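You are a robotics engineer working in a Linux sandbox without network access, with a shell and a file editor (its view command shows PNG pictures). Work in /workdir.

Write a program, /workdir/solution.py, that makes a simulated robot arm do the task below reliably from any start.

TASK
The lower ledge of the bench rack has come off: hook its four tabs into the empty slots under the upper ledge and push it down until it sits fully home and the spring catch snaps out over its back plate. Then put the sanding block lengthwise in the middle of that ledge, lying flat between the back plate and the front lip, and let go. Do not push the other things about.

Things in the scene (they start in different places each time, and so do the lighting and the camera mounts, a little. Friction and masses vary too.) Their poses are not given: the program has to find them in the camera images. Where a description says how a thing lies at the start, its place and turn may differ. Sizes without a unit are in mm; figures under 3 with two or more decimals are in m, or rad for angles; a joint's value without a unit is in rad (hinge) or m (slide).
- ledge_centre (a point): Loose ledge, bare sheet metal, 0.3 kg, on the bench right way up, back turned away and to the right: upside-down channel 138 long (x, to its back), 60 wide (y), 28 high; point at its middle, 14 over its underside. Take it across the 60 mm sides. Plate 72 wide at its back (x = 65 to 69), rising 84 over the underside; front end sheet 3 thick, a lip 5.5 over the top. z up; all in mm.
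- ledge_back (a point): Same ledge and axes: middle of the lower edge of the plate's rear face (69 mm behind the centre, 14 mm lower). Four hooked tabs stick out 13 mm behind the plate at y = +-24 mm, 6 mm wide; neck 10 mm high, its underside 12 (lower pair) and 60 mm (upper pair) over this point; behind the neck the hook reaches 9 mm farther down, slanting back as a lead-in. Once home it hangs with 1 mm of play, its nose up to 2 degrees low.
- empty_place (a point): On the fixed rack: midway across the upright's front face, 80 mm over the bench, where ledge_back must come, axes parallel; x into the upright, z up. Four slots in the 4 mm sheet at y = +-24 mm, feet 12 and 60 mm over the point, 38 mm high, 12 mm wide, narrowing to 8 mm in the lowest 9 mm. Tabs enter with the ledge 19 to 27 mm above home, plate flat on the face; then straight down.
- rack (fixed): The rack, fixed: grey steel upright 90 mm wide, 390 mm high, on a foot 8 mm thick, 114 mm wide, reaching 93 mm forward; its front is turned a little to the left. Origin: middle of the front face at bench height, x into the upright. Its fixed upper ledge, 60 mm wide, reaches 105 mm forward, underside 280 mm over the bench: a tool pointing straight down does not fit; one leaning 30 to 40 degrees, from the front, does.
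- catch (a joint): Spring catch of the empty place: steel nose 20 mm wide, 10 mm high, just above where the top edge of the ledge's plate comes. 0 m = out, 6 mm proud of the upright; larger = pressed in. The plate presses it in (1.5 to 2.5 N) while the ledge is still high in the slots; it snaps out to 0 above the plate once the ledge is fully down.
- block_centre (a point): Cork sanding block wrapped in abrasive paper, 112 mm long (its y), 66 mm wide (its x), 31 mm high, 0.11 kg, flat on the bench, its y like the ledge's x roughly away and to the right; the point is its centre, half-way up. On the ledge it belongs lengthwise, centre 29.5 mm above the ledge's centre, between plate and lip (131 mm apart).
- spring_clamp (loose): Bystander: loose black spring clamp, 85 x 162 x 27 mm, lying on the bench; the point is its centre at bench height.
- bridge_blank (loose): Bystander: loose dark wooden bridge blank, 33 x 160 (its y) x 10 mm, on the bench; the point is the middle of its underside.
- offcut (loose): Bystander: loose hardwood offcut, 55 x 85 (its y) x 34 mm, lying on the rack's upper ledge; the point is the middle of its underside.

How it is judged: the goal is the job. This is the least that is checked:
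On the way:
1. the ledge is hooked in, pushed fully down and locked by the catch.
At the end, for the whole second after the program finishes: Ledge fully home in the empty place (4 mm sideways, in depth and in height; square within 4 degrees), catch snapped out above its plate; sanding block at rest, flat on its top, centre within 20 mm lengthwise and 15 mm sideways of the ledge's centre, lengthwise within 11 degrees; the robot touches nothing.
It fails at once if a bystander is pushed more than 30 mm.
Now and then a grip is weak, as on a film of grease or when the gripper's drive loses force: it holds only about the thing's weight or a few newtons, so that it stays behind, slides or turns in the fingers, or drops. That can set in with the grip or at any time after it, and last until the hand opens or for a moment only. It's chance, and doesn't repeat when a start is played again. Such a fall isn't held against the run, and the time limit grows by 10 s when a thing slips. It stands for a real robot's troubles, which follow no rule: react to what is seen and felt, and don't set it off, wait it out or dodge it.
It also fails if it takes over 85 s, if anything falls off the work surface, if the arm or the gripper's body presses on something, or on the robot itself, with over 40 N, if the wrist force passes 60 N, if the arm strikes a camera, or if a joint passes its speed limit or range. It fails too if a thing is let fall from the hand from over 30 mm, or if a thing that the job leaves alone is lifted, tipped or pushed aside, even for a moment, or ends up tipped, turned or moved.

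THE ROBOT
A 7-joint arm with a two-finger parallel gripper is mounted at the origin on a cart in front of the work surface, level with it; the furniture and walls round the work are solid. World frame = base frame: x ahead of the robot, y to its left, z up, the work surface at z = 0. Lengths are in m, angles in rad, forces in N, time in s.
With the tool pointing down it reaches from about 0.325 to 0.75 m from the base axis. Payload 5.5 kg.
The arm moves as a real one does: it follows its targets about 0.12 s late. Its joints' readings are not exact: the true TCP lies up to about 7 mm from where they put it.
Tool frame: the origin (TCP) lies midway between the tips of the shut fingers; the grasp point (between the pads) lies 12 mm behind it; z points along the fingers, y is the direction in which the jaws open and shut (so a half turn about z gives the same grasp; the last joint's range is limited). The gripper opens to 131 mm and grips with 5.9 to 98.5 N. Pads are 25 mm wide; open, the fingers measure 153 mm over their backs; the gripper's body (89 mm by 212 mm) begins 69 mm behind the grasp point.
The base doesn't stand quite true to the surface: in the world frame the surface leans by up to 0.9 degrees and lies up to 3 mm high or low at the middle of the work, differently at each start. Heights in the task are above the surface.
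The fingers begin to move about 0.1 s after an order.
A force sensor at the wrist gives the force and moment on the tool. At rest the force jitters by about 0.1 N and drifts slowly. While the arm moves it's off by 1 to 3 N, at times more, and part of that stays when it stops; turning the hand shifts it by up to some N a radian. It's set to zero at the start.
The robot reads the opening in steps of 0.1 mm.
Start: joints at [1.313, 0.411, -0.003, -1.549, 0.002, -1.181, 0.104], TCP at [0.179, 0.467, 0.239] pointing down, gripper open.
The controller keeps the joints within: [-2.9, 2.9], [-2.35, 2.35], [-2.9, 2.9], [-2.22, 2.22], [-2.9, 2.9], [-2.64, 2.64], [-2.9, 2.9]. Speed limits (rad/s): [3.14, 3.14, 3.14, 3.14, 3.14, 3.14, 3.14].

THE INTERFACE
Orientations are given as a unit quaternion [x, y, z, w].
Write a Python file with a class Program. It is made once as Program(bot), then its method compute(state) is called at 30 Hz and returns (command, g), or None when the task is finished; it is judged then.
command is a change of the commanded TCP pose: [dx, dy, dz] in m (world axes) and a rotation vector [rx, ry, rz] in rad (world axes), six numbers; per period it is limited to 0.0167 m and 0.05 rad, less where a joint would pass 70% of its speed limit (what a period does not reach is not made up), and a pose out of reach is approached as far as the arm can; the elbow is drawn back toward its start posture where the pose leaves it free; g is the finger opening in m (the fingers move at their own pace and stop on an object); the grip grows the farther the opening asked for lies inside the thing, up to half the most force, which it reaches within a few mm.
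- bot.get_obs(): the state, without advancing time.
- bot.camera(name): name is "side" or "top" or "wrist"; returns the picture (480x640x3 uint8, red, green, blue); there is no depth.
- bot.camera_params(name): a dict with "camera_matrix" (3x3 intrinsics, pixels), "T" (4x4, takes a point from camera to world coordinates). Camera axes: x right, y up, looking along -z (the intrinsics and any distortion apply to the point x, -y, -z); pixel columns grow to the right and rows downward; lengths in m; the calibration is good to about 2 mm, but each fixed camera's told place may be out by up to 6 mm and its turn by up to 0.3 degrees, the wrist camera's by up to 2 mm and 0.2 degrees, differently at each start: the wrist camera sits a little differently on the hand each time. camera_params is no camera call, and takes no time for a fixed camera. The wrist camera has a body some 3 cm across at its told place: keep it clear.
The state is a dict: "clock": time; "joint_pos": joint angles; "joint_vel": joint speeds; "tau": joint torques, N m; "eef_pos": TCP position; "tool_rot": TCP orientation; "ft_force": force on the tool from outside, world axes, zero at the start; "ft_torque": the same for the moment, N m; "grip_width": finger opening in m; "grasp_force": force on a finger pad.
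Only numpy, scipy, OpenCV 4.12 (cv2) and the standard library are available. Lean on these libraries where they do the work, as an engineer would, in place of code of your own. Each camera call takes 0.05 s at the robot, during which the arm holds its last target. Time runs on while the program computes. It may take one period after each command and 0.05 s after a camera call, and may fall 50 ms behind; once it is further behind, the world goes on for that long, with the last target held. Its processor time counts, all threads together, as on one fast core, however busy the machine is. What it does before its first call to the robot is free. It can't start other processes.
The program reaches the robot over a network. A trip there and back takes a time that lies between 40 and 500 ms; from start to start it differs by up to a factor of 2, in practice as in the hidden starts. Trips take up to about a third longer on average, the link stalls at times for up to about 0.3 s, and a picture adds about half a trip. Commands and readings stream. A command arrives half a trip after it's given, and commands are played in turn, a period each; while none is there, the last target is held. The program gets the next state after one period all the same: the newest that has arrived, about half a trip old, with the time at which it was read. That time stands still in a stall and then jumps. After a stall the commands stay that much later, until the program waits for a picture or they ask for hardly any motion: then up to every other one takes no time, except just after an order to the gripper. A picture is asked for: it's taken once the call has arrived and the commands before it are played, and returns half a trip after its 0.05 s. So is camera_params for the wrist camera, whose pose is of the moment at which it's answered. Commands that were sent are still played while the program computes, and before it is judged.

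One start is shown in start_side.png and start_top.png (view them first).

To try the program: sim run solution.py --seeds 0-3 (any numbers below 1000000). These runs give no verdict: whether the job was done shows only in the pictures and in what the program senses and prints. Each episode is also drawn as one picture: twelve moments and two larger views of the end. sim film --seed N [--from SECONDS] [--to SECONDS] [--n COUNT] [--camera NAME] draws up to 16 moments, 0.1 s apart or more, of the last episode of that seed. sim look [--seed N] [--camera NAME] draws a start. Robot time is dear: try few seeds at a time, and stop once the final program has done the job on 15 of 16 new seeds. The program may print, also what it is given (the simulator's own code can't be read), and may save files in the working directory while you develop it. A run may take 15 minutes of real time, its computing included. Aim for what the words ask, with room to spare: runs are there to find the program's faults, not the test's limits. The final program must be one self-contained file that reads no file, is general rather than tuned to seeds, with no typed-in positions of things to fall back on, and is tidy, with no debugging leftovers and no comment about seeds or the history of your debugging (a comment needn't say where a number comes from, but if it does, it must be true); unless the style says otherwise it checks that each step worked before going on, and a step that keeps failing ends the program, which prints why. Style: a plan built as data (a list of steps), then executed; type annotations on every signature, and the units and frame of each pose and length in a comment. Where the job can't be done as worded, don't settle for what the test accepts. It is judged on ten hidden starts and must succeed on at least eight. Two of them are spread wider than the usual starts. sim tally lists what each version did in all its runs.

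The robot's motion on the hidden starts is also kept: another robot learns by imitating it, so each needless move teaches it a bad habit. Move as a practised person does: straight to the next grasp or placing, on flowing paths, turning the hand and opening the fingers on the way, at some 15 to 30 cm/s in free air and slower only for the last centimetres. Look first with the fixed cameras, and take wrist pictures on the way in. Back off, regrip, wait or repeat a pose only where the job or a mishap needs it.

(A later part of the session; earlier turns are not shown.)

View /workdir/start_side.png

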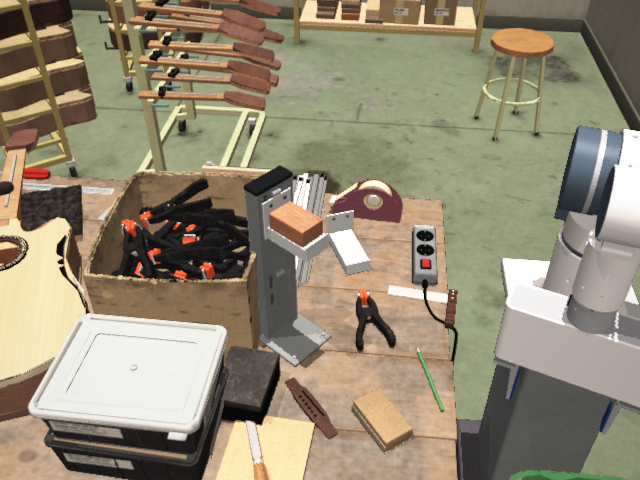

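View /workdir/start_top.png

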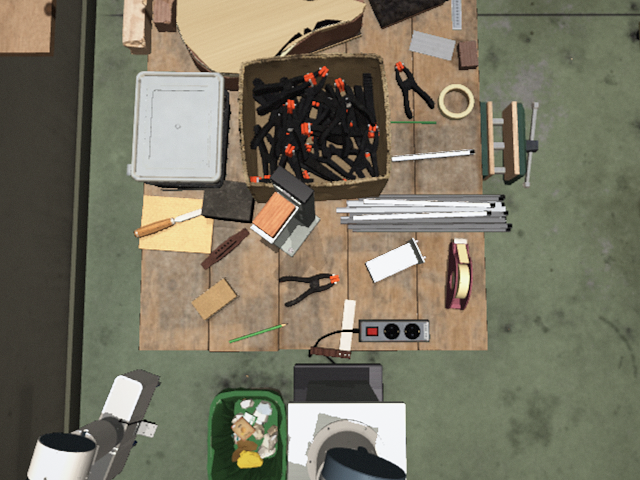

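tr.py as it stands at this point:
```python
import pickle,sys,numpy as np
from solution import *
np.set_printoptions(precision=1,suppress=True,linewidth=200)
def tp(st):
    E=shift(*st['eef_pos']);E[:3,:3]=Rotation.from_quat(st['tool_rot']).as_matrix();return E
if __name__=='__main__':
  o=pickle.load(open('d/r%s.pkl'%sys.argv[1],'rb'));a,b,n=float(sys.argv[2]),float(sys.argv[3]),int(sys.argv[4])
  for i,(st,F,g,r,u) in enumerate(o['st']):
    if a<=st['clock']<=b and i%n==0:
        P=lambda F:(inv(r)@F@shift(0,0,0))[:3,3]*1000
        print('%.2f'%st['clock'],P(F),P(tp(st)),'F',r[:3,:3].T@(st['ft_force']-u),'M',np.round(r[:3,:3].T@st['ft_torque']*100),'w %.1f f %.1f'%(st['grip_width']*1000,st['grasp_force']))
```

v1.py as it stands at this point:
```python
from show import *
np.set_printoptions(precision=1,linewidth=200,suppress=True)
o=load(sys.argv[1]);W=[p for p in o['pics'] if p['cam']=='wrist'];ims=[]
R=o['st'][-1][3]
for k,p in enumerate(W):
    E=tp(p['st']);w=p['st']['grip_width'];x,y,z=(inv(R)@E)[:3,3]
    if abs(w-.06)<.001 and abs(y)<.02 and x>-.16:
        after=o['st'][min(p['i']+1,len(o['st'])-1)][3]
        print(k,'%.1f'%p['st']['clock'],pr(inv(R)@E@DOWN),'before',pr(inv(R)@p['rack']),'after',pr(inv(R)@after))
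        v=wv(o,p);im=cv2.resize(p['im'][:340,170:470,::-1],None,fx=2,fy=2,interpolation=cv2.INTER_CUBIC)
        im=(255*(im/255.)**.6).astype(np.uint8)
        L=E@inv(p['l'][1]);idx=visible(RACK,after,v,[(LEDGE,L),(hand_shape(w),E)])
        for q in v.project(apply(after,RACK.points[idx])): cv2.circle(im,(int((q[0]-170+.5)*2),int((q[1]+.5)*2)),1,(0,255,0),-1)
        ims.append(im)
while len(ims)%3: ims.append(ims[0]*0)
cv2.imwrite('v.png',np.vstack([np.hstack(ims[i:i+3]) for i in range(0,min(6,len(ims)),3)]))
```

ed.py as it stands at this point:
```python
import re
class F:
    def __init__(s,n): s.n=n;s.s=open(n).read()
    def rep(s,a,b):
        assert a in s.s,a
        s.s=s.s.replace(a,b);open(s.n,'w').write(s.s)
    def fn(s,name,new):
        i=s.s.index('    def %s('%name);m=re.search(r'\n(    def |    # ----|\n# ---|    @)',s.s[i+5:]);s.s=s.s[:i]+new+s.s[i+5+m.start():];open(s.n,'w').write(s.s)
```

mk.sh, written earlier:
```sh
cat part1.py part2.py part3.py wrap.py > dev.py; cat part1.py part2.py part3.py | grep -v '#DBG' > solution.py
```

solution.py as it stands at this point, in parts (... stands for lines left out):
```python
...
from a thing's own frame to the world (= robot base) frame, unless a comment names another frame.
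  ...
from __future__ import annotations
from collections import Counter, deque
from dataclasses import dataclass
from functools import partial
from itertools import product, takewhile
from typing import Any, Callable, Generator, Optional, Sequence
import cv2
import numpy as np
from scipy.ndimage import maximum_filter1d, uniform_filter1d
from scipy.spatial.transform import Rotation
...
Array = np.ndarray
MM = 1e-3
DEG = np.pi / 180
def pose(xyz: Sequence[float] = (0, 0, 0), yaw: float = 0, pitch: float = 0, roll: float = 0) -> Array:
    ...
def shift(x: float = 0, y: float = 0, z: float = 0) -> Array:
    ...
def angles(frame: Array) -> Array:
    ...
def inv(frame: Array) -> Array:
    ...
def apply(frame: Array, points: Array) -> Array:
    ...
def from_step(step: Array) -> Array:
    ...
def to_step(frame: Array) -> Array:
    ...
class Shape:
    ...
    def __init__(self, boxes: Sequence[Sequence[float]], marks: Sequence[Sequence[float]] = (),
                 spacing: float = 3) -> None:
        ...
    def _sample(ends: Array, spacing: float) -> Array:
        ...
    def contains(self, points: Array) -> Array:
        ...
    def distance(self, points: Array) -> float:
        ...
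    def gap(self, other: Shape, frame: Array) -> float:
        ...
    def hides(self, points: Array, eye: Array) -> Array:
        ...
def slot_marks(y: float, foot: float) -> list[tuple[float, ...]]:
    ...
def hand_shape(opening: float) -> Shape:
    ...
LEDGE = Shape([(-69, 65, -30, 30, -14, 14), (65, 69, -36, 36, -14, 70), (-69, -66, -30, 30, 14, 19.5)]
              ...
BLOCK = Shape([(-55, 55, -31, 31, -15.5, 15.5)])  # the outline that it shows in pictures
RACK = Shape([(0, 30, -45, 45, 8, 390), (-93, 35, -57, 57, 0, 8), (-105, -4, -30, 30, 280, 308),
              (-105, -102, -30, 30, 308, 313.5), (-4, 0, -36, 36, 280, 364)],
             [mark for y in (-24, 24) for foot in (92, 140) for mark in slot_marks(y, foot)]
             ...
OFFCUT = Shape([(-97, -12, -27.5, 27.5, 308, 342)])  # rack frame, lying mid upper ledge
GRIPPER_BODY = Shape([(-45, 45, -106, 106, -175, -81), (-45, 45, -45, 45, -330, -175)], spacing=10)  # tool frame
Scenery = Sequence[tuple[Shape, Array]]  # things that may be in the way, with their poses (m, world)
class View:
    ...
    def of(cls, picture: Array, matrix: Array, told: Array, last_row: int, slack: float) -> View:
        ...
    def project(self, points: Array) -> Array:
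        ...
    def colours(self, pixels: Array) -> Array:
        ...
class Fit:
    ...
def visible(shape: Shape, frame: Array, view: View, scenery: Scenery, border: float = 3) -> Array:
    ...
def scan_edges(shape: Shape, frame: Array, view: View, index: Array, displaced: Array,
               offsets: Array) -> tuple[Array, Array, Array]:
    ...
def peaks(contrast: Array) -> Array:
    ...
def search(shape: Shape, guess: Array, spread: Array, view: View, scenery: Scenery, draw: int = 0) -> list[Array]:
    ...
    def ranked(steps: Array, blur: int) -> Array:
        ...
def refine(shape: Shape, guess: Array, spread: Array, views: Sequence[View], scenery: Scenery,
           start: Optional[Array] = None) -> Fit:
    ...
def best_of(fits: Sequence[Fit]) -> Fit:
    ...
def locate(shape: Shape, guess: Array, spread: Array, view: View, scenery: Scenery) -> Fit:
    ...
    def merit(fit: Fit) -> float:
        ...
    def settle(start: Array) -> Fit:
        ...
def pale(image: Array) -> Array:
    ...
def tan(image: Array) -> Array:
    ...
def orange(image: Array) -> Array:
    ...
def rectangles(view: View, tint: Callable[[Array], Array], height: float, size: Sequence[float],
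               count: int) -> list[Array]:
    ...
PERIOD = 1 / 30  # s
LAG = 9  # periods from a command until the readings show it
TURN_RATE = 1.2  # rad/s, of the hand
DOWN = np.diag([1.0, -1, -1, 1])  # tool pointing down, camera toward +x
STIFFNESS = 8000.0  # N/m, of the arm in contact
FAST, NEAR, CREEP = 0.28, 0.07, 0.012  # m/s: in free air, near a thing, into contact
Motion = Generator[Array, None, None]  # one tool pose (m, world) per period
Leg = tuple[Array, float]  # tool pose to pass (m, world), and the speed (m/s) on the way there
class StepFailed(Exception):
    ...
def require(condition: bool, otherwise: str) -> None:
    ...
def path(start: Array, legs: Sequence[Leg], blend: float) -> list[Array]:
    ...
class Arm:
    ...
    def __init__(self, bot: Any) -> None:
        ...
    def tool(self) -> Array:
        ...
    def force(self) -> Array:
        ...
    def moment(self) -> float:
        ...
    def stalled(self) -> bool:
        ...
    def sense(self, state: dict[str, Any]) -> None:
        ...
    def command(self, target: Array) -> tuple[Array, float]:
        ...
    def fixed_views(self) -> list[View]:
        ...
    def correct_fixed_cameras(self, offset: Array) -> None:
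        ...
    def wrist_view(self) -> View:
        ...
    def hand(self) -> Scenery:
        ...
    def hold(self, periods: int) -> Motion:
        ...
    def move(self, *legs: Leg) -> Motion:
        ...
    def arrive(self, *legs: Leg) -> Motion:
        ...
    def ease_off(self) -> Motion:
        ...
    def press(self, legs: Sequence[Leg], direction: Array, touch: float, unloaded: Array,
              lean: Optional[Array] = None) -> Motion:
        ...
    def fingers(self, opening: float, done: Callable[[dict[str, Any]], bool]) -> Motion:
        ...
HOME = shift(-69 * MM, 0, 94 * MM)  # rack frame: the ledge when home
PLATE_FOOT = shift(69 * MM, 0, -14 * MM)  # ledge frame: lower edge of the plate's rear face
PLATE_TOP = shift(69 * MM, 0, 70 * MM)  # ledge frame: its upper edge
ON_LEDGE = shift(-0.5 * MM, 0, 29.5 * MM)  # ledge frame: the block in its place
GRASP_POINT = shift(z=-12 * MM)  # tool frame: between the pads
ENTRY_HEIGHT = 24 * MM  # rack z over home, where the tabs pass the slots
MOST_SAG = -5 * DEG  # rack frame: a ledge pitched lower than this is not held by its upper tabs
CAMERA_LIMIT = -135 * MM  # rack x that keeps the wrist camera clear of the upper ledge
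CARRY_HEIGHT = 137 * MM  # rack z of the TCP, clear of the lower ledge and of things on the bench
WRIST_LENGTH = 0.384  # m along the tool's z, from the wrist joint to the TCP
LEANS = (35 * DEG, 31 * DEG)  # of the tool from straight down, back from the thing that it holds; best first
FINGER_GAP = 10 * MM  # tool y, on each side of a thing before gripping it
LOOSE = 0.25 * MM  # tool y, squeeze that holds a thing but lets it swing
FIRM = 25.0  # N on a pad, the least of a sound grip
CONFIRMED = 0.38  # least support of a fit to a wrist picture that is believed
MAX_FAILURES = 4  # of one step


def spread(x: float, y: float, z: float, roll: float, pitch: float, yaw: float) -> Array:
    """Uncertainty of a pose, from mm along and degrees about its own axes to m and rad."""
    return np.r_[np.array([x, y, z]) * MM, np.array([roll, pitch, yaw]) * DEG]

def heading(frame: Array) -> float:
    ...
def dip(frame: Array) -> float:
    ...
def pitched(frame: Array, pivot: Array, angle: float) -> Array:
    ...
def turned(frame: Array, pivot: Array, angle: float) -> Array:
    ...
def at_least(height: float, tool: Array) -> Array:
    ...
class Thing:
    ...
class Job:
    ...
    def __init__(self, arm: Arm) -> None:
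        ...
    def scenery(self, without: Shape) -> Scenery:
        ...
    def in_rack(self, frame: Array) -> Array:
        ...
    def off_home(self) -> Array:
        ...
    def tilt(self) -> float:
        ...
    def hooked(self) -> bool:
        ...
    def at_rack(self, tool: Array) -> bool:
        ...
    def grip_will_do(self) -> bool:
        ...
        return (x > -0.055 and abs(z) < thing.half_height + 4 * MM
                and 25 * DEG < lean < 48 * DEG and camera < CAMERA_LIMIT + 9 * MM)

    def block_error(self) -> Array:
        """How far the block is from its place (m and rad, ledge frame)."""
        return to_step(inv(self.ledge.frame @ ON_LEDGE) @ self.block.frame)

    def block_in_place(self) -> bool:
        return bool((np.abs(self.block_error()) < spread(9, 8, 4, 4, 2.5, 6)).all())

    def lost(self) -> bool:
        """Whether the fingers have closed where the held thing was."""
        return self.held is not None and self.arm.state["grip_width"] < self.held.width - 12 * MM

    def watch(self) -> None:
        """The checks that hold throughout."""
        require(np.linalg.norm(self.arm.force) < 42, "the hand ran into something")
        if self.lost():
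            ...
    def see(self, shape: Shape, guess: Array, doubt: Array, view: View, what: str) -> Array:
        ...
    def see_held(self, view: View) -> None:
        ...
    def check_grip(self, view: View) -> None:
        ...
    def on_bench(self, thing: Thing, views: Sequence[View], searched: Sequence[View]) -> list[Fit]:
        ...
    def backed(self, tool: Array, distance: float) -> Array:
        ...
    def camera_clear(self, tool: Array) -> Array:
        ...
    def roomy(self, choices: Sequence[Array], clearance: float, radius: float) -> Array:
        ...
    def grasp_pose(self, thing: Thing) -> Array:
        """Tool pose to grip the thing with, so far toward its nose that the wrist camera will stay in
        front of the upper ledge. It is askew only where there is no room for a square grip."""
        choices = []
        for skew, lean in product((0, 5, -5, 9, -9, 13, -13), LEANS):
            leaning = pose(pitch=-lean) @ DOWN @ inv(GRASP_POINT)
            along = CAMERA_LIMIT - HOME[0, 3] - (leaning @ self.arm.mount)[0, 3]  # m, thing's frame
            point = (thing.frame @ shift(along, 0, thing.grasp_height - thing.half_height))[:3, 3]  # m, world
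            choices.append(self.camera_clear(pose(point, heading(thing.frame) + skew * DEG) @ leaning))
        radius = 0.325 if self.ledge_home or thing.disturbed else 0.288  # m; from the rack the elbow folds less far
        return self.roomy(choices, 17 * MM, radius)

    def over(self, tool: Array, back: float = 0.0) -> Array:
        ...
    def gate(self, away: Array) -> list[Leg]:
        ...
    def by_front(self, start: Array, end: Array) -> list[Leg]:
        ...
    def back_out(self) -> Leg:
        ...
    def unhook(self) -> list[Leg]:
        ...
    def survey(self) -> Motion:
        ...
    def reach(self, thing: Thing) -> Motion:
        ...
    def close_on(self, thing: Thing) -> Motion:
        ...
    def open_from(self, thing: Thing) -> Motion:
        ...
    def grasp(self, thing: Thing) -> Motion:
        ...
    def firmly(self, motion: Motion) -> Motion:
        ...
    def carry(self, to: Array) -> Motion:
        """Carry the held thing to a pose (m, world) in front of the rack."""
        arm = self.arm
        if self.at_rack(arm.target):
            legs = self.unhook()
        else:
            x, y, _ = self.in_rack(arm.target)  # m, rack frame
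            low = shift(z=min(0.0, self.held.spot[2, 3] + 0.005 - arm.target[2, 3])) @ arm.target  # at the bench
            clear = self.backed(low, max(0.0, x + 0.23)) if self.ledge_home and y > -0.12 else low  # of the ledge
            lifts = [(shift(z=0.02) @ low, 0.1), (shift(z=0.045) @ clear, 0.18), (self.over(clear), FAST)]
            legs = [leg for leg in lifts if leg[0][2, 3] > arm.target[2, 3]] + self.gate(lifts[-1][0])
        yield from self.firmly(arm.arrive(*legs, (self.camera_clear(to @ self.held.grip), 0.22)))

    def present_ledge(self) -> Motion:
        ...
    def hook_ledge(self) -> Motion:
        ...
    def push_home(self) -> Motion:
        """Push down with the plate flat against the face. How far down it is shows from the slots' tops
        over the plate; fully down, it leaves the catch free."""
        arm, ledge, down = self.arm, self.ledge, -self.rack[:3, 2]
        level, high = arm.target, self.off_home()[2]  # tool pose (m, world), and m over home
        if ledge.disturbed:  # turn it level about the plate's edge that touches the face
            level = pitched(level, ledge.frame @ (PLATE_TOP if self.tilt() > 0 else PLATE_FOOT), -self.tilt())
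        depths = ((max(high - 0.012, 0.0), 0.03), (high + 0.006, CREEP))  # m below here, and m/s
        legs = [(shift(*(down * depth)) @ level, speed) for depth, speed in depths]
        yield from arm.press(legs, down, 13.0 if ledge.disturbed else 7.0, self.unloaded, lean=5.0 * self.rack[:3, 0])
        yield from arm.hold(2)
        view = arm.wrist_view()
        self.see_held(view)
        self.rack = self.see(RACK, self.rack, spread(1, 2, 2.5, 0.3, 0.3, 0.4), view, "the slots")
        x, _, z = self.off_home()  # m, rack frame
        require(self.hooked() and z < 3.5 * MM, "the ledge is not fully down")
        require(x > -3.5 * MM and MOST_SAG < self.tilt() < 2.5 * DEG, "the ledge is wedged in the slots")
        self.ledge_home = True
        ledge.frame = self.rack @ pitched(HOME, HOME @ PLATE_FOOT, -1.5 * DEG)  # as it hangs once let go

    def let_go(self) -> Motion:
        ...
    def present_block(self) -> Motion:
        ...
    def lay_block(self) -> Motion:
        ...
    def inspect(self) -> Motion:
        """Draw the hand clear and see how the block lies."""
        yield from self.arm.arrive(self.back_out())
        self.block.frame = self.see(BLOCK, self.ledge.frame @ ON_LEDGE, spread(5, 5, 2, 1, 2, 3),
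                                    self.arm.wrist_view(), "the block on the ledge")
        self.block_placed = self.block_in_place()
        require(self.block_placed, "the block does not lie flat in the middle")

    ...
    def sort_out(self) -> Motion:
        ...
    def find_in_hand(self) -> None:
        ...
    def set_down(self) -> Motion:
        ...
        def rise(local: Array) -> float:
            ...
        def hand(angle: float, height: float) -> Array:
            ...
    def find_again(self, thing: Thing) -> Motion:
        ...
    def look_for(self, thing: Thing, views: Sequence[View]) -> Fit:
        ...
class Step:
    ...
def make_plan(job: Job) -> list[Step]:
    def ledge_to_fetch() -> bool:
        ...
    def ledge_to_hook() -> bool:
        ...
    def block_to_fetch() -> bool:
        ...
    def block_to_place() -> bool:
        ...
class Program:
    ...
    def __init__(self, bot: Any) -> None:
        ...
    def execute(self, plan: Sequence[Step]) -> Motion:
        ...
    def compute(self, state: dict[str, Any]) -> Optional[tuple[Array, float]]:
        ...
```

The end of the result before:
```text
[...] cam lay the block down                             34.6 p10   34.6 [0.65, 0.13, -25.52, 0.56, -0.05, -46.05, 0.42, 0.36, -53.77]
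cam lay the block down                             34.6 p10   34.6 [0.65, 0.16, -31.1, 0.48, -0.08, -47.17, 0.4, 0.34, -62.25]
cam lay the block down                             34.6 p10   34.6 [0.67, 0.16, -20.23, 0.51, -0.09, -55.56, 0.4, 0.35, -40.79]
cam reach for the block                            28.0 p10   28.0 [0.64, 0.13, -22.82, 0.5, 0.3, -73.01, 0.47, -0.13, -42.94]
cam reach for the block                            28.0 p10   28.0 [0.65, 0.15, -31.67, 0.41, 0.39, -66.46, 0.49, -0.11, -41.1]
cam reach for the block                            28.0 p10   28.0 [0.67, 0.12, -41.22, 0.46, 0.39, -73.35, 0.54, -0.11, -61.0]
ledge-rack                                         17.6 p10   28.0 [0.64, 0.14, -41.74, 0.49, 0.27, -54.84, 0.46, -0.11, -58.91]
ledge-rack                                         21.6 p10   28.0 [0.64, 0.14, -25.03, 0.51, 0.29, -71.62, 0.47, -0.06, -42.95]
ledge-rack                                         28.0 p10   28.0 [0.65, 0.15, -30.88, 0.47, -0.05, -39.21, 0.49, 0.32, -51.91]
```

```bash
cd /workdir && sed -i 's/max(0.0, x + 0.23))/max(0.0, x + 0.245))/' part3.py && sh mk.sh && awk 'length>120{print FILENAME": "FNR}' solution.py; for s in 3 4 5; do OMP_NUM_THREADS=1 python fake.py $s 40 > f$s.txt & done; wait; cat f3.txt f4.txt f5.txt | grep "^block-ledge\|ikerr"; sed 's/for skew, lean in product((0, 5, -5, 9, -9, 13, -13), LEANS)/for skew, lean in product((0,) if thing.disturbed else (-9,) if self.ledge_home else (9,), LEANS[1:])/; s/^MAX_FAILURES = 4/MAX_FAILURES = 2/' dev.py > dev1.py; sim run dev1.py --seeds 305 | grep -v drawn;  sim run dev.py --seeds 307 | grep -v drawn
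```

```text
block-ledge                                        10.6 p10   14.6 [0.65, 0.14, -36.46, 0.52, -0.14, -53.25, 0.46, 0.28, -59.19]
block-ledge                                         3.1 p10   13.9 [0.65, 0.17, -42.09, 0.5, -0.12, -50.61, 0.47, 0.27, -72.28]
block-ledge                                         7.5 p10   13.5 [0.63, 0.15, -36.76, 0.5, -0.07, -62.07, 0.48, 0.27, -38.03]
seed 305: ran (29.01 s, 1.21 s of it while the program computed)
  peaks (forces smoothed over 0.04 s; joint_speed as a share of its limit): {'wrist_N': 15.94, 'joint_speed': 0.4}
  printed:
    d/r91499.pkl
    0.1 survey the bench
       rack 0.58
       ledge 0.51 [429.9 370.4  14.7] -49.0
       block 0.75 [ 506.7 -157.1   16.8] -61.0
    0.8 reach for the ledge
       see the ledge 0.75 [ 15.8 -10.4  -0.3  -0.1   0.1  -0.1]
    3.3 grasp the ledge
       grasp 0.062265 43.857358194343306
       grasp 0.060270000000000004 26.162869858115606
    7.0 bring the ledge before the slots
       load [67.4 63.4 61.1 60.3 60.2]
       see the ledge where it was gripped 0.85 [-0.7 -0.2 -1.8  0.1  0.6  2.1]
       see the slots 0.63 [-5.3  3.4 -6.1  0.4 -0.2  0.4]
    9.2 hook the tabs in
       hook [ 0.3  0.1 23.4]
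    12.1 push the ledge home
       see the ledge where it was gripped 0.85 [ 0.3  0.1  0.7 -0.2 -1.3  0. ]
       see the slots 0.52 [-0.3 -0.4 -3.8 -0.7 -0.1 -0.1]
       home [ 0.8 -0.3  2.5] [ 0.3 -1.2  0.6]
    14.7 let go of the ledge
    15.2 reach for the block
       see the block 0.65 [ -6.9  -4.5 -10.6   0.1   0.    0.5]
    17.8 grasp the block
       grasp 0.06741 47.55596828632406
       grasp 0.06384000000000001 49.146140813827515
    21.5 bring the block over the ledge
       see the block where it was gripped 0.70 [ 0.2 -1.1  1.8 -0.   0.5  0.8]
       see the ledge 0.87 [ 1.5 -0.9  1.8  0.  -0.  -0.2]
    24.4 lay the block down
       lay 0.39227846485779266
    26.0 let go of the block
    26.3 withdraw and inspect
       see the block on the ledge 0.70 [ 1.9 -1.1  1.8 -0.1  1.   0. ]
    Done: the ledge is home; the block is 2 mm along and 1 mm across from its middle.
1 run
seed 307: ran (26.52 s, 1.06 s of it while the program computed)
  peaks (forces smoothed over 0.04 s; joint_speed as a share of its limit): {'wrist_N': 26.83, 'joint_speed': 0.35}
  printed:
    d/r71722.pkl
    0.1 survey the bench
       rack 0.64
       ledge 0.80 [ 504.3 -109.2   12.8] -45.0
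       block 0.66 [417.1 345.6  15.7] -55.0
    1.0 reach for the ledge
       see the ledge 0.85 [  7.5 -19.2  -1.8  -0.5  -0.1   0.1]
    4.4 grasp the ledge
       grasp 0.06006 48.67379287201402
    6.1 bring the ledge before the slots
       load [53.7 45.  43.  45.3 46.7]
       see the ledge where it was gripped 0.86 [ 1.5 -2.1 -0.4 -0.5  0.7  2.1]
       see the slots 0.70 [ 3.6  0.8  0.5 -0.7  0.   0.4]
    8.8 hook the tabs in
       hook [-0.4 -0.5 23.2]
    11.7 push the ledge home
       see the ledge where it was gripped 0.90 [ 0.1 -0.5  1.8 -0.3 -3.4 -0.8]
       see the slots 0.73 [-0.4 -1.3  0.8 -0.1 -0.1 -0.2]
       home [1.  0.8 1.5] [-0.4 -3.3 -0.2]
    14.5 let go of the ledge
    15.1 reach for the block
       see the block 0.77 [ 3.3  3.   1.3 -0.  -0.1  0. ]
    17.4 grasp the block
       grasp 0.06405 48.83703224683444
    19.1 bring the block over the ledge
       see the block where it was gripped 0.67 [-1.8 -2.5 -3.1  0.   0.1 -0.5]
       see the ledge 0.88 [-0.5  2.1  0.3 -0.   0.2 -0.1]
    21.5 lay the block down
       lay -1.073454437754679
    23.3 let go of the block
    23.6 withdraw and inspect
       see the block on the ledge 0.74 [ 0.6 -1.  -0.7 -0.2 -0.1  0.5]
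    Done: the ledge is home; the block is 1 mm along and 1 mm across from its middle.
1 run
```

```bash
cd /workdir && sh mk.sh && python -m pyflakes solution.py; sim run solution.py --seeds 400-407 2>&1 | grep -v drawn; sim tally | tail -1
```

```text
seed 400: ran (27.12 s, 1.16 s of it while the program computed)
  peaks (forces smoothed over 0.04 s; joint_speed as a share of its limit): {'wrist_N': 16.69, 'joint_speed': 0.4}
  printed:
    Could not bring the block over the ledge: the grip on the block has gone weak.
    Done: the ledge is home; the block is 2 mm along and 0 mm across from its middle.
seed 401: ran (37.15 s, 2.52 s of it while the program computed)
  peaks (forces smoothed over 0.04 s; joint_speed as a share of its limit): {'wrist_N': 32.22, 'joint_speed': 0.39}
  printed:
    Could not push the ledge home: the ledge is not fully down.
    Could not withdraw and inspect: the block does not lie flat in the middle.
    Could not grasp the block: the block is not lying flat.
    Done: the ledge is home; the block is 1 mm along and 4 mm across from its middle.
seed 402: ran (38.49 s, 2.91 s of it while the program computed)
  peaks (forces smoothed over 0.04 s; joint_speed as a share of its limit): {'wrist_N': 16.04, 'joint_speed': 0.24}
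  printed:
    Could not hook the tabs in: the tabs missed the slots, or something blocks them.
    Could not hook the tabs in: the tabs missed the slots, or something blocks them.
    Could not hook the tabs in: the tabs missed the slots, or something blocks them.
    Could not hook the tabs in: the tabs missed the slots, or something blocks them.
    Giving up: the step 'hook the tabs in' has failed 4 times.
seed 403: ran (26.7 s, 0.96 s of it while the program computed)
  peaks (forces smoothed over 0.04 s; joint_speed as a share of its limit): {'wrist_N': 13.81, 'joint_speed': 0.28}
  printed:
    Done: the ledge is home; the block is 0 mm along and 0 mm across from its middle.
seed 404: ran (42.09 s, 2.67 s of it while the program computed)
  peaks (forces smoothed over 0.04 s; joint_speed as a share of its limit): {'wrist_N': 16.43, 'joint_speed': 0.42}
  printed:
    Could not bring the block over the ledge: the grip on the block has gone weak.
    Could not bring the block over the ledge: the grip on the block has gone weak.
    Done: the ledge is home; the block is 1 mm along and 0 mm across from its middle.
seed 405: ran (26.46 s, 1.02 s of it while the program computed)
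  peaks (forces smoothed over 0.04 s; joint_speed as a share of its limit): {'wrist_N': 15.85, 'joint_speed': 0.24}
  printed:
    Done: the ledge is home; the block is 1 mm along and 1 mm across from its middle.
seed 406: ran (24.15 s, 1.16 s of it while the program computed)
  peaks (forces smoothed over 0.04 s; joint_speed as a share of its limit): {'wrist_N': 15.34, 'joint_speed': 0.38}
  printed:
    Done: the ledge is home; the block is 1 mm along and 1 mm across from its middle.
seed 407: ran (25.67 s, 0.93 s of it while the program computed)
  peaks (forces smoothed over 0.04 s; joint_speed as a share of its limit): {'wrist_N': 15.76, 'joint_speed': 0.42}
  printed:
    Done: the ledge is home; the block is 0 mm along and 2 mm across from its middle.
8 run
version 16, solution.py as it stands: 8 runs, on seeds 400-407; peak wrist force 32 N, highest fall 0 mm, largest shift of a thing to be left alone 0 mm
```

```bash
cd /workdir && cp $(ls -t pics/film_*_402.png | head -1) f402.png;  cp $(ls -t pics/film_*_401.png | head -1) f401.png; sim film --seed 401 --from 10 --to 37 --n 16 --camera wrist; cp $(ls -t pics/part_*_401.png | head -1) p401.png
```

View /workdir/f402.png

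View /workdir/p401.png

```text
picture: /workdir/pics/part_8_401.png
```

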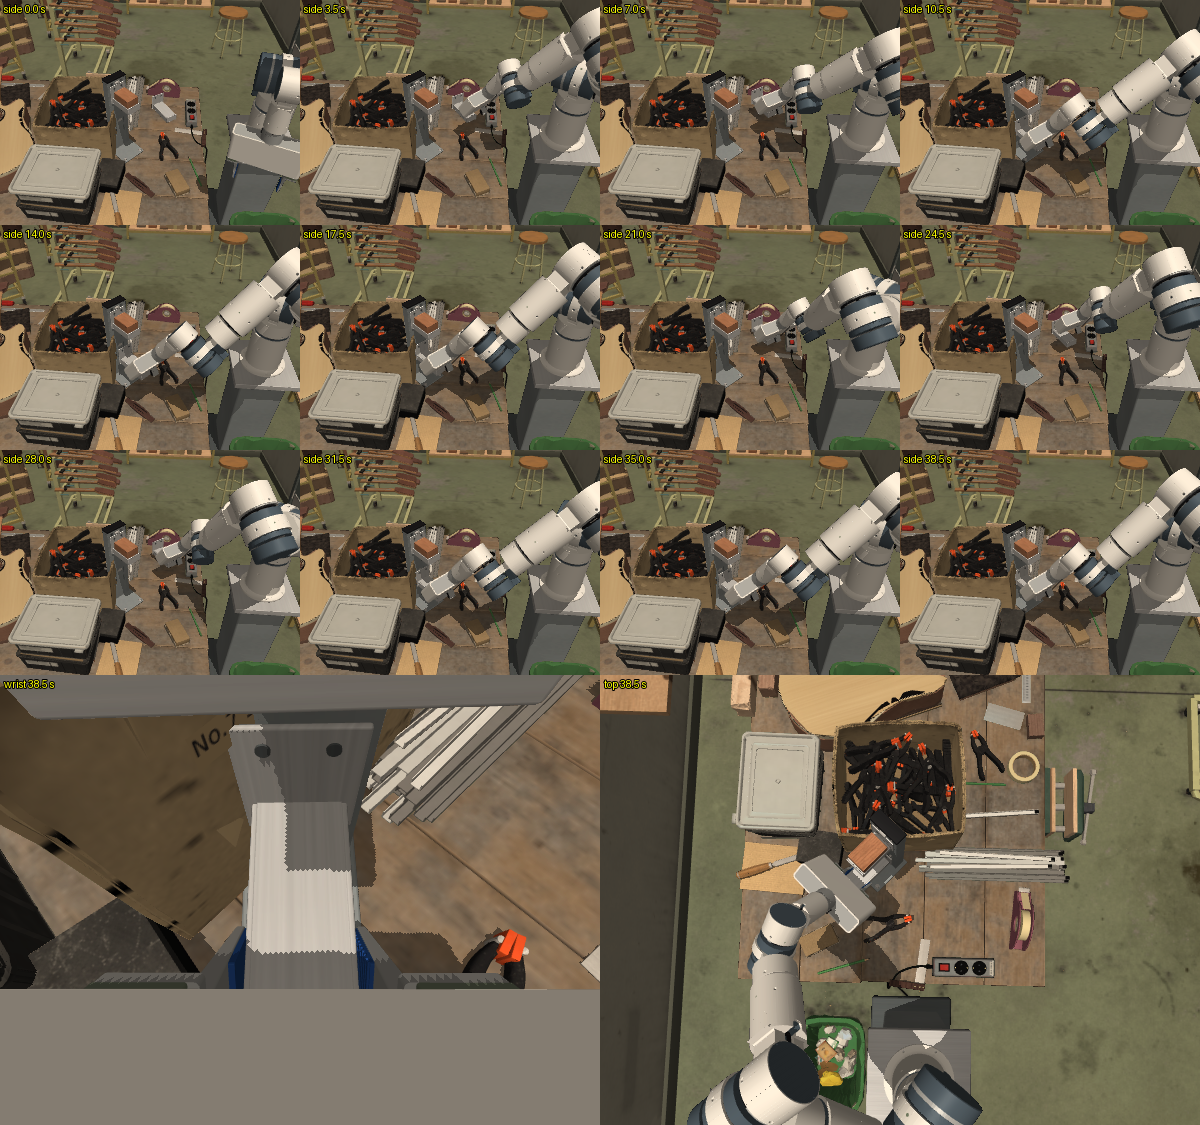

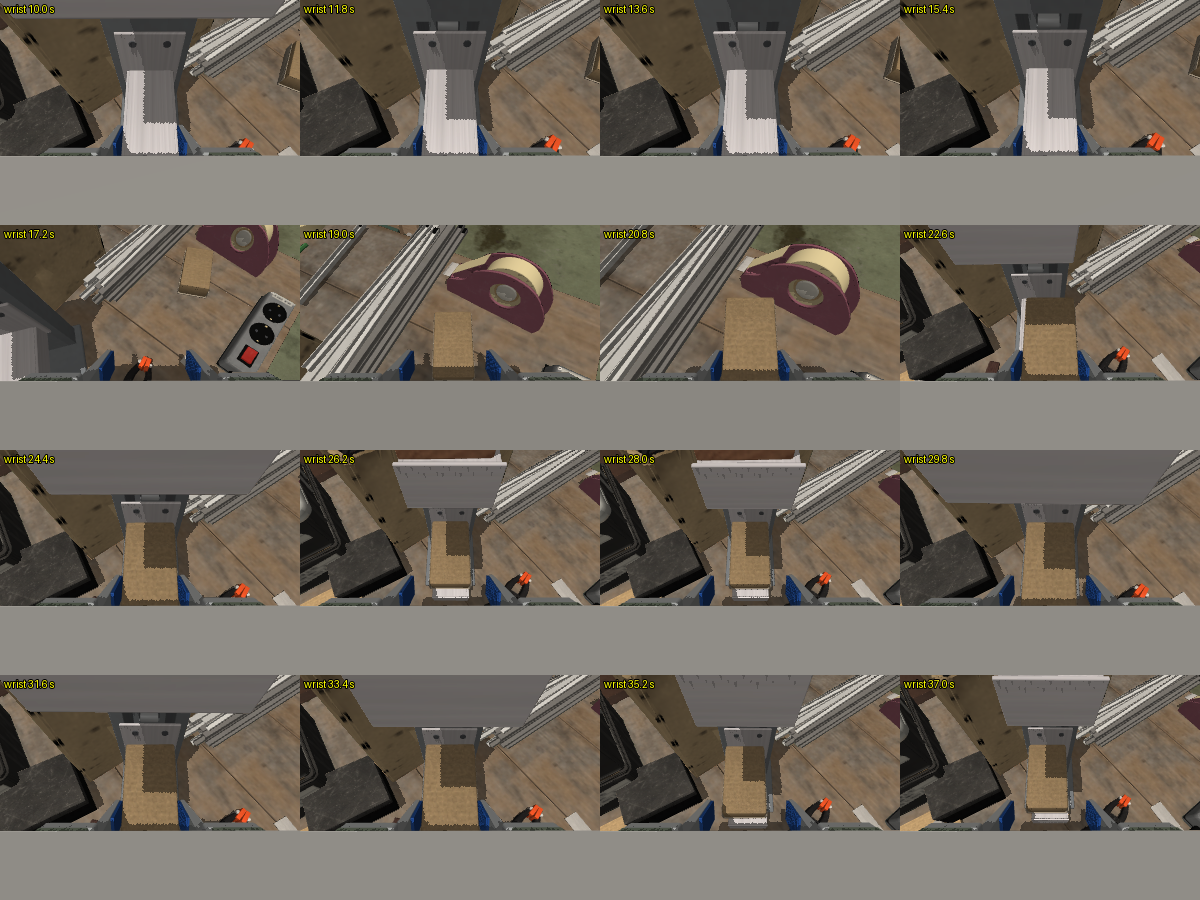

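```bash
cd /workdir && sim run dev.py --seeds 401 | grep -v drawn; id=$(ls -t d | head -1 | tr -dc 0-9); python tr.py $id 9 13 3 | cut -c1-130; python v1.py $id
```

```text
seed 401: ran (25.42 s, 1.04 s of it while the program computed)
  peaks (forces smoothed over 0.04 s; joint_speed as a share of its limit): {'wrist_N': 12.0, 'joint_speed': 0.39}
  printed:
    d/r99538.pkl
    0.1 survey the bench
       rack 0.58
       ledge 0.78 [468.  321.5  13.2] -63.0
       block 0.70 [ 519.4 -185.5   14.6] -64.0
    0.8 reach for the ledge
       see the ledge 0.90 [10.8 -0.3  2.6 -0.  -0.1 -0.1]
    3.8 grasp the ledge
       grasp 0.05985 48.998736539865604
    5.3 bring the ledge before the slots
       load [63.9 64.4 64.3 65.1 65.1]
       see the ledge where it was gripped 0.83 [-1.2 -0.2 -1.   0.   0.2  1.2]
       see the slots 0.79 [ 0.3 -4.8 -3.3 -0.5  0.1 -0. ]
    7.3 hook the tabs in
       hook [ 0.  -0.5 23.6]
    10.2 push the ledge home
       see the ledge where it was gripped 0.86 [ 0.2 -0.   0.6 -0.2 -1.1  0.1]
       see the slots 0.74 [-0.3  0.7 -0.6 -0.2 -0.1  0.1]
       home [ 0.5 -1.  -1.1] [ 0.2 -1.1 -0. ]
    12.8 let go of the ledge
    13.3 reach for the block
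       see the block 0.56 [-8.4 -4.4 -2.1  0.   0.   0.6]
    16.1 grasp the block
       grasp 0.063735 49.227524399757385
    17.7 bring the block over the ledge
       see the block where it was gripped 0.66 [ 4.3 -0.8 -0.9 -0.  -0.1  0.1]
       see the ledge 0.89 [ 0.7 -0.4 -1.1  0.   0.1 -0.1]
    20.8 lay the block down
       lay 1.3616788631199777
    22.4 let go of the block
    22.7 withdraw and inspect
       see the block on the ledge 0.73 [1.7 1.4 1.4 0.2 1.3 0.6]
    Done: the ledge is home; the block is 2 mm along and 1 mm across from its middle.
1 run
9.01 [-94.5   0.6 115.6] [-98.7   2.  114.5] F [-0.2 -0.1  0.2] M [  1. 125.   2.] w 59.9 f 49.0
9.11 [-93.3   0.6 115.6] [-98.2   2.  114.2] F [-0.2 -0.1  0. ] M [  1. 125.   1.] w 59.9 f 49.0
9.21 [-92.1   0.6 115.6] [-97.6   2.1 114. ] F [-0.3 -0.1  0.3] M [  1. 124.   1.] w 59.9 f 49.0
9.31 [-90.9   0.6 115.6] [-96.7   2.1 113.9] F [-0.7 -0.  -0. ] M [  2. 130.   4.] w 59.9 f 49.0
9.41 [-89.8   0.6 115.6] [-94.4   1.2 115.1] F [ 0.4 -0.3  0.3] M [  1. 123.   0.] w 59.9 f 49.0
9.51 [-89.    0.6 115.6] [-93.    0.7 115.7] F [-2.2  0.   0. ] M [  3. 156.   2.] w 59.9 f 49.0
9.61 [-88.3   0.6 115.6] [-91.7   0.4 116.3] F [-2.2 -0.1 -0.1] M [  2. 158.   4.] w 59.9 f 49.0
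9.70 [-87.6   0.6 115.6] [-90.4   0.3 116.4] F [-2.   0.   0.1] M [  3. 155.   5.] w 59.9 f 49.0
9.80 [-86.9   0.6 115.6] [-89.5   0.3 116.2] F [-2.5 -0.2  0.7] M [  1. 148.   3.] w 59.9 f 49.0
9.91 [-86.2   0.6 115.6] [-88.6   0.3 116. ] F [-2.7 -0.1  0.8] M [  2. 150.   3.] w 59.9 f 49.0
10.01 [-85.4   0.6 115.6] [-87.9   0.2 115.9] F [-2.5 -0.3  0.5] M [  3. 152.   3.] w 59.9 f 49.0
10.11 [-84.7   0.6 115.6] [-87.6   0.3 115.6] F [-5.5 -0.9  0.2] M [ -6. 201. -11.] w 59.9 f 49.0
10.21 [-87.5   0.6 115.5] [-87.3   0.3 115.2] F [-8.2 -1.6 -0.2] M [-17. 242. -22.] w 59.9 f 49.0
10.31 [-87.5   0.6 114.3] [-87.2   0.6 114.9] F [-12.5  -1.7   1.7] M [-26. 298. -36.] w 59.9 f 49.0
10.41 [-87.5   0.6 111.6] [-87.3   0.8 114.8] F [-10.    0.5  -1.4] M [ 10. 293.  15.] w 59.9 f 49.0
10.51 [-87.5   0.6 108.6] [-87.3   0.7 114.9] F [-8.7  0.7 -0.5] M [ 12. 256.  25.] w 59.9 f 49.0
10.61 [-87.5   0.6 105.7] [-87.2   0.8 113.7] F [-11.1  -0.7   2.1] M [ -4. 264.   2.] w 59.9 f 49.0
10.70 [-87.5   0.6 103.6] [-87.2   1.1 111.3] F [-10.1  -0.3   1.7] M [ -4. 258. -10.] w 59.9 f 49.0
10.81 [-87.5   0.6 102.3] [-87.2   1.5 108.2] F [-9.6 -0.1  2. ] M [ -4. 248. -13.] w 59.9 f 49.0
10.91 [-87.5   0.6 101.1] [-87.2   1.8 105.7] F [-9.  -0.3  1.4] M [ -3. 235. -14.] w 59.9 f 49.0
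11.01 [-87.5   0.6  99.9] [-87.2   1.9 103.9] F [-8.4 -0.4  1.1] M [ -3. 225. -14.] w 59.9 f 49.0
11.11 [-87.5   0.6  98.7] [-87.2   2.  102.7] F [-7.9 -0.   1.7] M [ -2. 218. -14.] w 59.9 f 49.0
11.21 [-87.5   0.6  97.5] [-87.2   2.  101.6] F [-7.4 -0.3  1.3] M [ -3. 210. -12.] w 59.9 f 49.0
11.31 [-87.5   0.6  96.3] [-87.1   2.  100.5] F [-6.8 -0.2  1.1] M [ -2. 203. -13.] w 59.9 f 49.0
11.41 [-87.5   0.6  95.1] [-87.1   2.   99.4] F [-6.5 -0.1  1.2] M [ -2. 197. -12.] w 59.9 f 49.0
11.51 [-87.5   0.6  93.9] [-87.1   2.   98.3] F [-6.2 -0.3  1.7] M [ -2. 193. -10.] w 59.9 f 49.0
11.61 [-87.5   0.6  92.7] [-87.1   2.   97.1] F [-5.7 -0.3  1.4] M [ -2. 188. -10.] w 59.9 f 49.0
11.71 [-87.5   0.6  91.5] [-87.1   2.   96. ] F [-5.5 -0.1  1.3] M [ -1. 183.  -9.] w 59.9 f 49.0
11.81 [-87.5   0.6  90.3] [-87.1   1.9  94.8] F [-5.4 -0.3  0.6] M [ -2. 184.  -6.] w 59.9 f 49.0
11.90 [-87.5   0.6  89.1] [-87.2   1.9  93.6] F [-5.1 -0.  -0.1] M [  1. 198.  -4.] w 59.9 f 49.0
12.01 [-87.5   0.6  87.9] [-87.5   1.9  92. ] F [-5.3 -0.4 -1. ] M [ -1. 226.  -3.] w 59.9 f 49.0
12.11 [-87.5   0.6  86.8] [-87.4   1.9  90.9] F [-4.8  0.1 -0.5] M [  5. 198.   2.] w 59.9 f 49.0
12.21 [-87.5   0.6  86.1] [-87.3   0.9  90. ] F [-3.4 -0.   0.5] M [  5. 158.   8.] w 59.9 f 49.0
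12.31 [-87.5   0.6  86. ] [-87.4   0.6  89.2] F [0.1 2.1 2.8] M [32. 57. 59.] w 59.9 f 49.1
12.41 [-87.5   0.6  86. ] [-87.6   0.5  88.5] F [1.4 2.9 5.3] M [ 64. -15.  82.] w 59.9 f 49.1
12.51 [-87.5   0.6  88. ] [-87.9   0.5  88. ] F [3.1 4.2 7.4] M [ 87. -89. 102.] w 59.9 f 49.1
12.61 [-87.4  -0.6  88.7] [-87.4  -0.4  88.7] F [3.5 5.3 8.1] M [ 104. -108.  123.] w 59.9 f 49.1
1 7.3 [-127.6    2.1  124.2   -0.8  -35.     1.1] before [ 0.1  4.   4.  -0.1  0.   0.8] after [ 0.3 -0.7  0.6 -0.1  0.1  0.2]
2 12.8 [-87.4  -0.6  88.7  -1.3 -35.1   0.2] before [ 0.3 -0.7  0.6 -0.1  0.1  0.2] after [ 0. -0. -0. -0.  0. -0.]
```

```bash
cd /workdir && python - <<'E'
from ed import F
f=F('part3.py')
f.rep("(high + 0.006, CREEP)","(high + 0.011, CREEP)")
f.fn('block_in_place','''    def block_in_place(self) -> bool:
        """Whether the block lies flat and lengthwise in the middle of the ledge."""
        error = self.block_error()
        on_lip = error[0] < -6 * MM and error[4] > 2.2 * DEG
        return not on_lip and bool((np.abs(error) < spread(12, 10, 6, 6, 5, 8)).all())
''')
E
sh mk.sh; python -m pyflakes solution.py; awk 'length>120{print FILENAME": "FNR}' solution.py; sim run solution.py --seeds 500-507 2>&1 | grep -v "drawn\|printed"; sim tally | tail -1
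```

```text
seed 500: ran (25.11 s, 1.05 s of it while the program computed)
  peaks (forces smoothed over 0.04 s; joint_speed as a share of its limit): {'wrist_N': 19.54, 'joint_speed': 0.4}
    Done: the ledge is home; the block is 1 mm along and 1 mm across from its middle.
seed 501: ran (25.25 s, 0.95 s of it while the program computed)
  peaks (forces smoothed over 0.04 s; joint_speed as a share of its limit): {'wrist_N': 17.04, 'joint_speed': 0.4}
    Done: the ledge is home; the block is 1 mm along and 2 mm across from its middle.
seed 502: ran (25.27 s, 0.99 s of it while the program computed)
  peaks (forces smoothed over 0.04 s; joint_speed as a share of its limit): {'wrist_N': 17.14, 'joint_speed': 0.4}
    Done: the ledge is home; the block is 4 mm along and 2 mm across from its middle.
seed 503: ran (34.88 s, 1.66 s of it while the program computed)
  peaks (forces smoothed over 0.04 s; joint_speed as a share of its limit): {'wrist_N': 33.76, 'joint_speed': 0.41}
    Could not bring the block over the ledge: the grip on the block has gone weak.
    Done: the ledge is home; the block is 1 mm along and 1 mm across from its middle.
seed 504: ran (26.51 s, 1.07 s of it while the program computed)
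  peaks (forces smoothed over 0.04 s; joint_speed as a share of its limit): {'wrist_N': 16.03, 'joint_speed': 0.43}
    Done: the ledge is home; the block is 1 mm along and 2 mm across from its middle.
seed 505: ran (41.66 s, 2.64 s of it while the program computed)
  peaks (forces smoothed over 0.04 s; joint_speed as a share of its limit): {'wrist_N': 12.91, 'joint_speed': 0.41}
    Could not bring the block over the ledge: the grip on the block has gone weak.
    Could not bring the block over the ledge: the grip on the block has gone weak.
    Done: the ledge is home; the block is 2 mm along and 0 mm across from its middle.
seed 506: ran (25.27 s, 0.94 s of it while the program computed)
  peaks (forces smoothed over 0.04 s; joint_speed as a share of its limit): {'wrist_N': 18.83, 'joint_speed': 0.24}
    Done: the ledge is home; the block is 0 mm along and 0 mm across from its middle.
seed 507: ran (27.03 s, 0.93 s of it while the program computed)
  peaks (forces smoothed over 0.04 s; joint_speed as a share of its limit): {'wrist_N': 18.4, 'joint_speed': 0.4}
    Done: the ledge is home; the block is 1 mm along and 1 mm across from its middle.
8 run
version 17, solution.py as it stands: 8 runs, on seeds 500-507; peak wrist force 34 N, highest fall 1 mm, largest shift of a thing to be left alone 0 mm
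```

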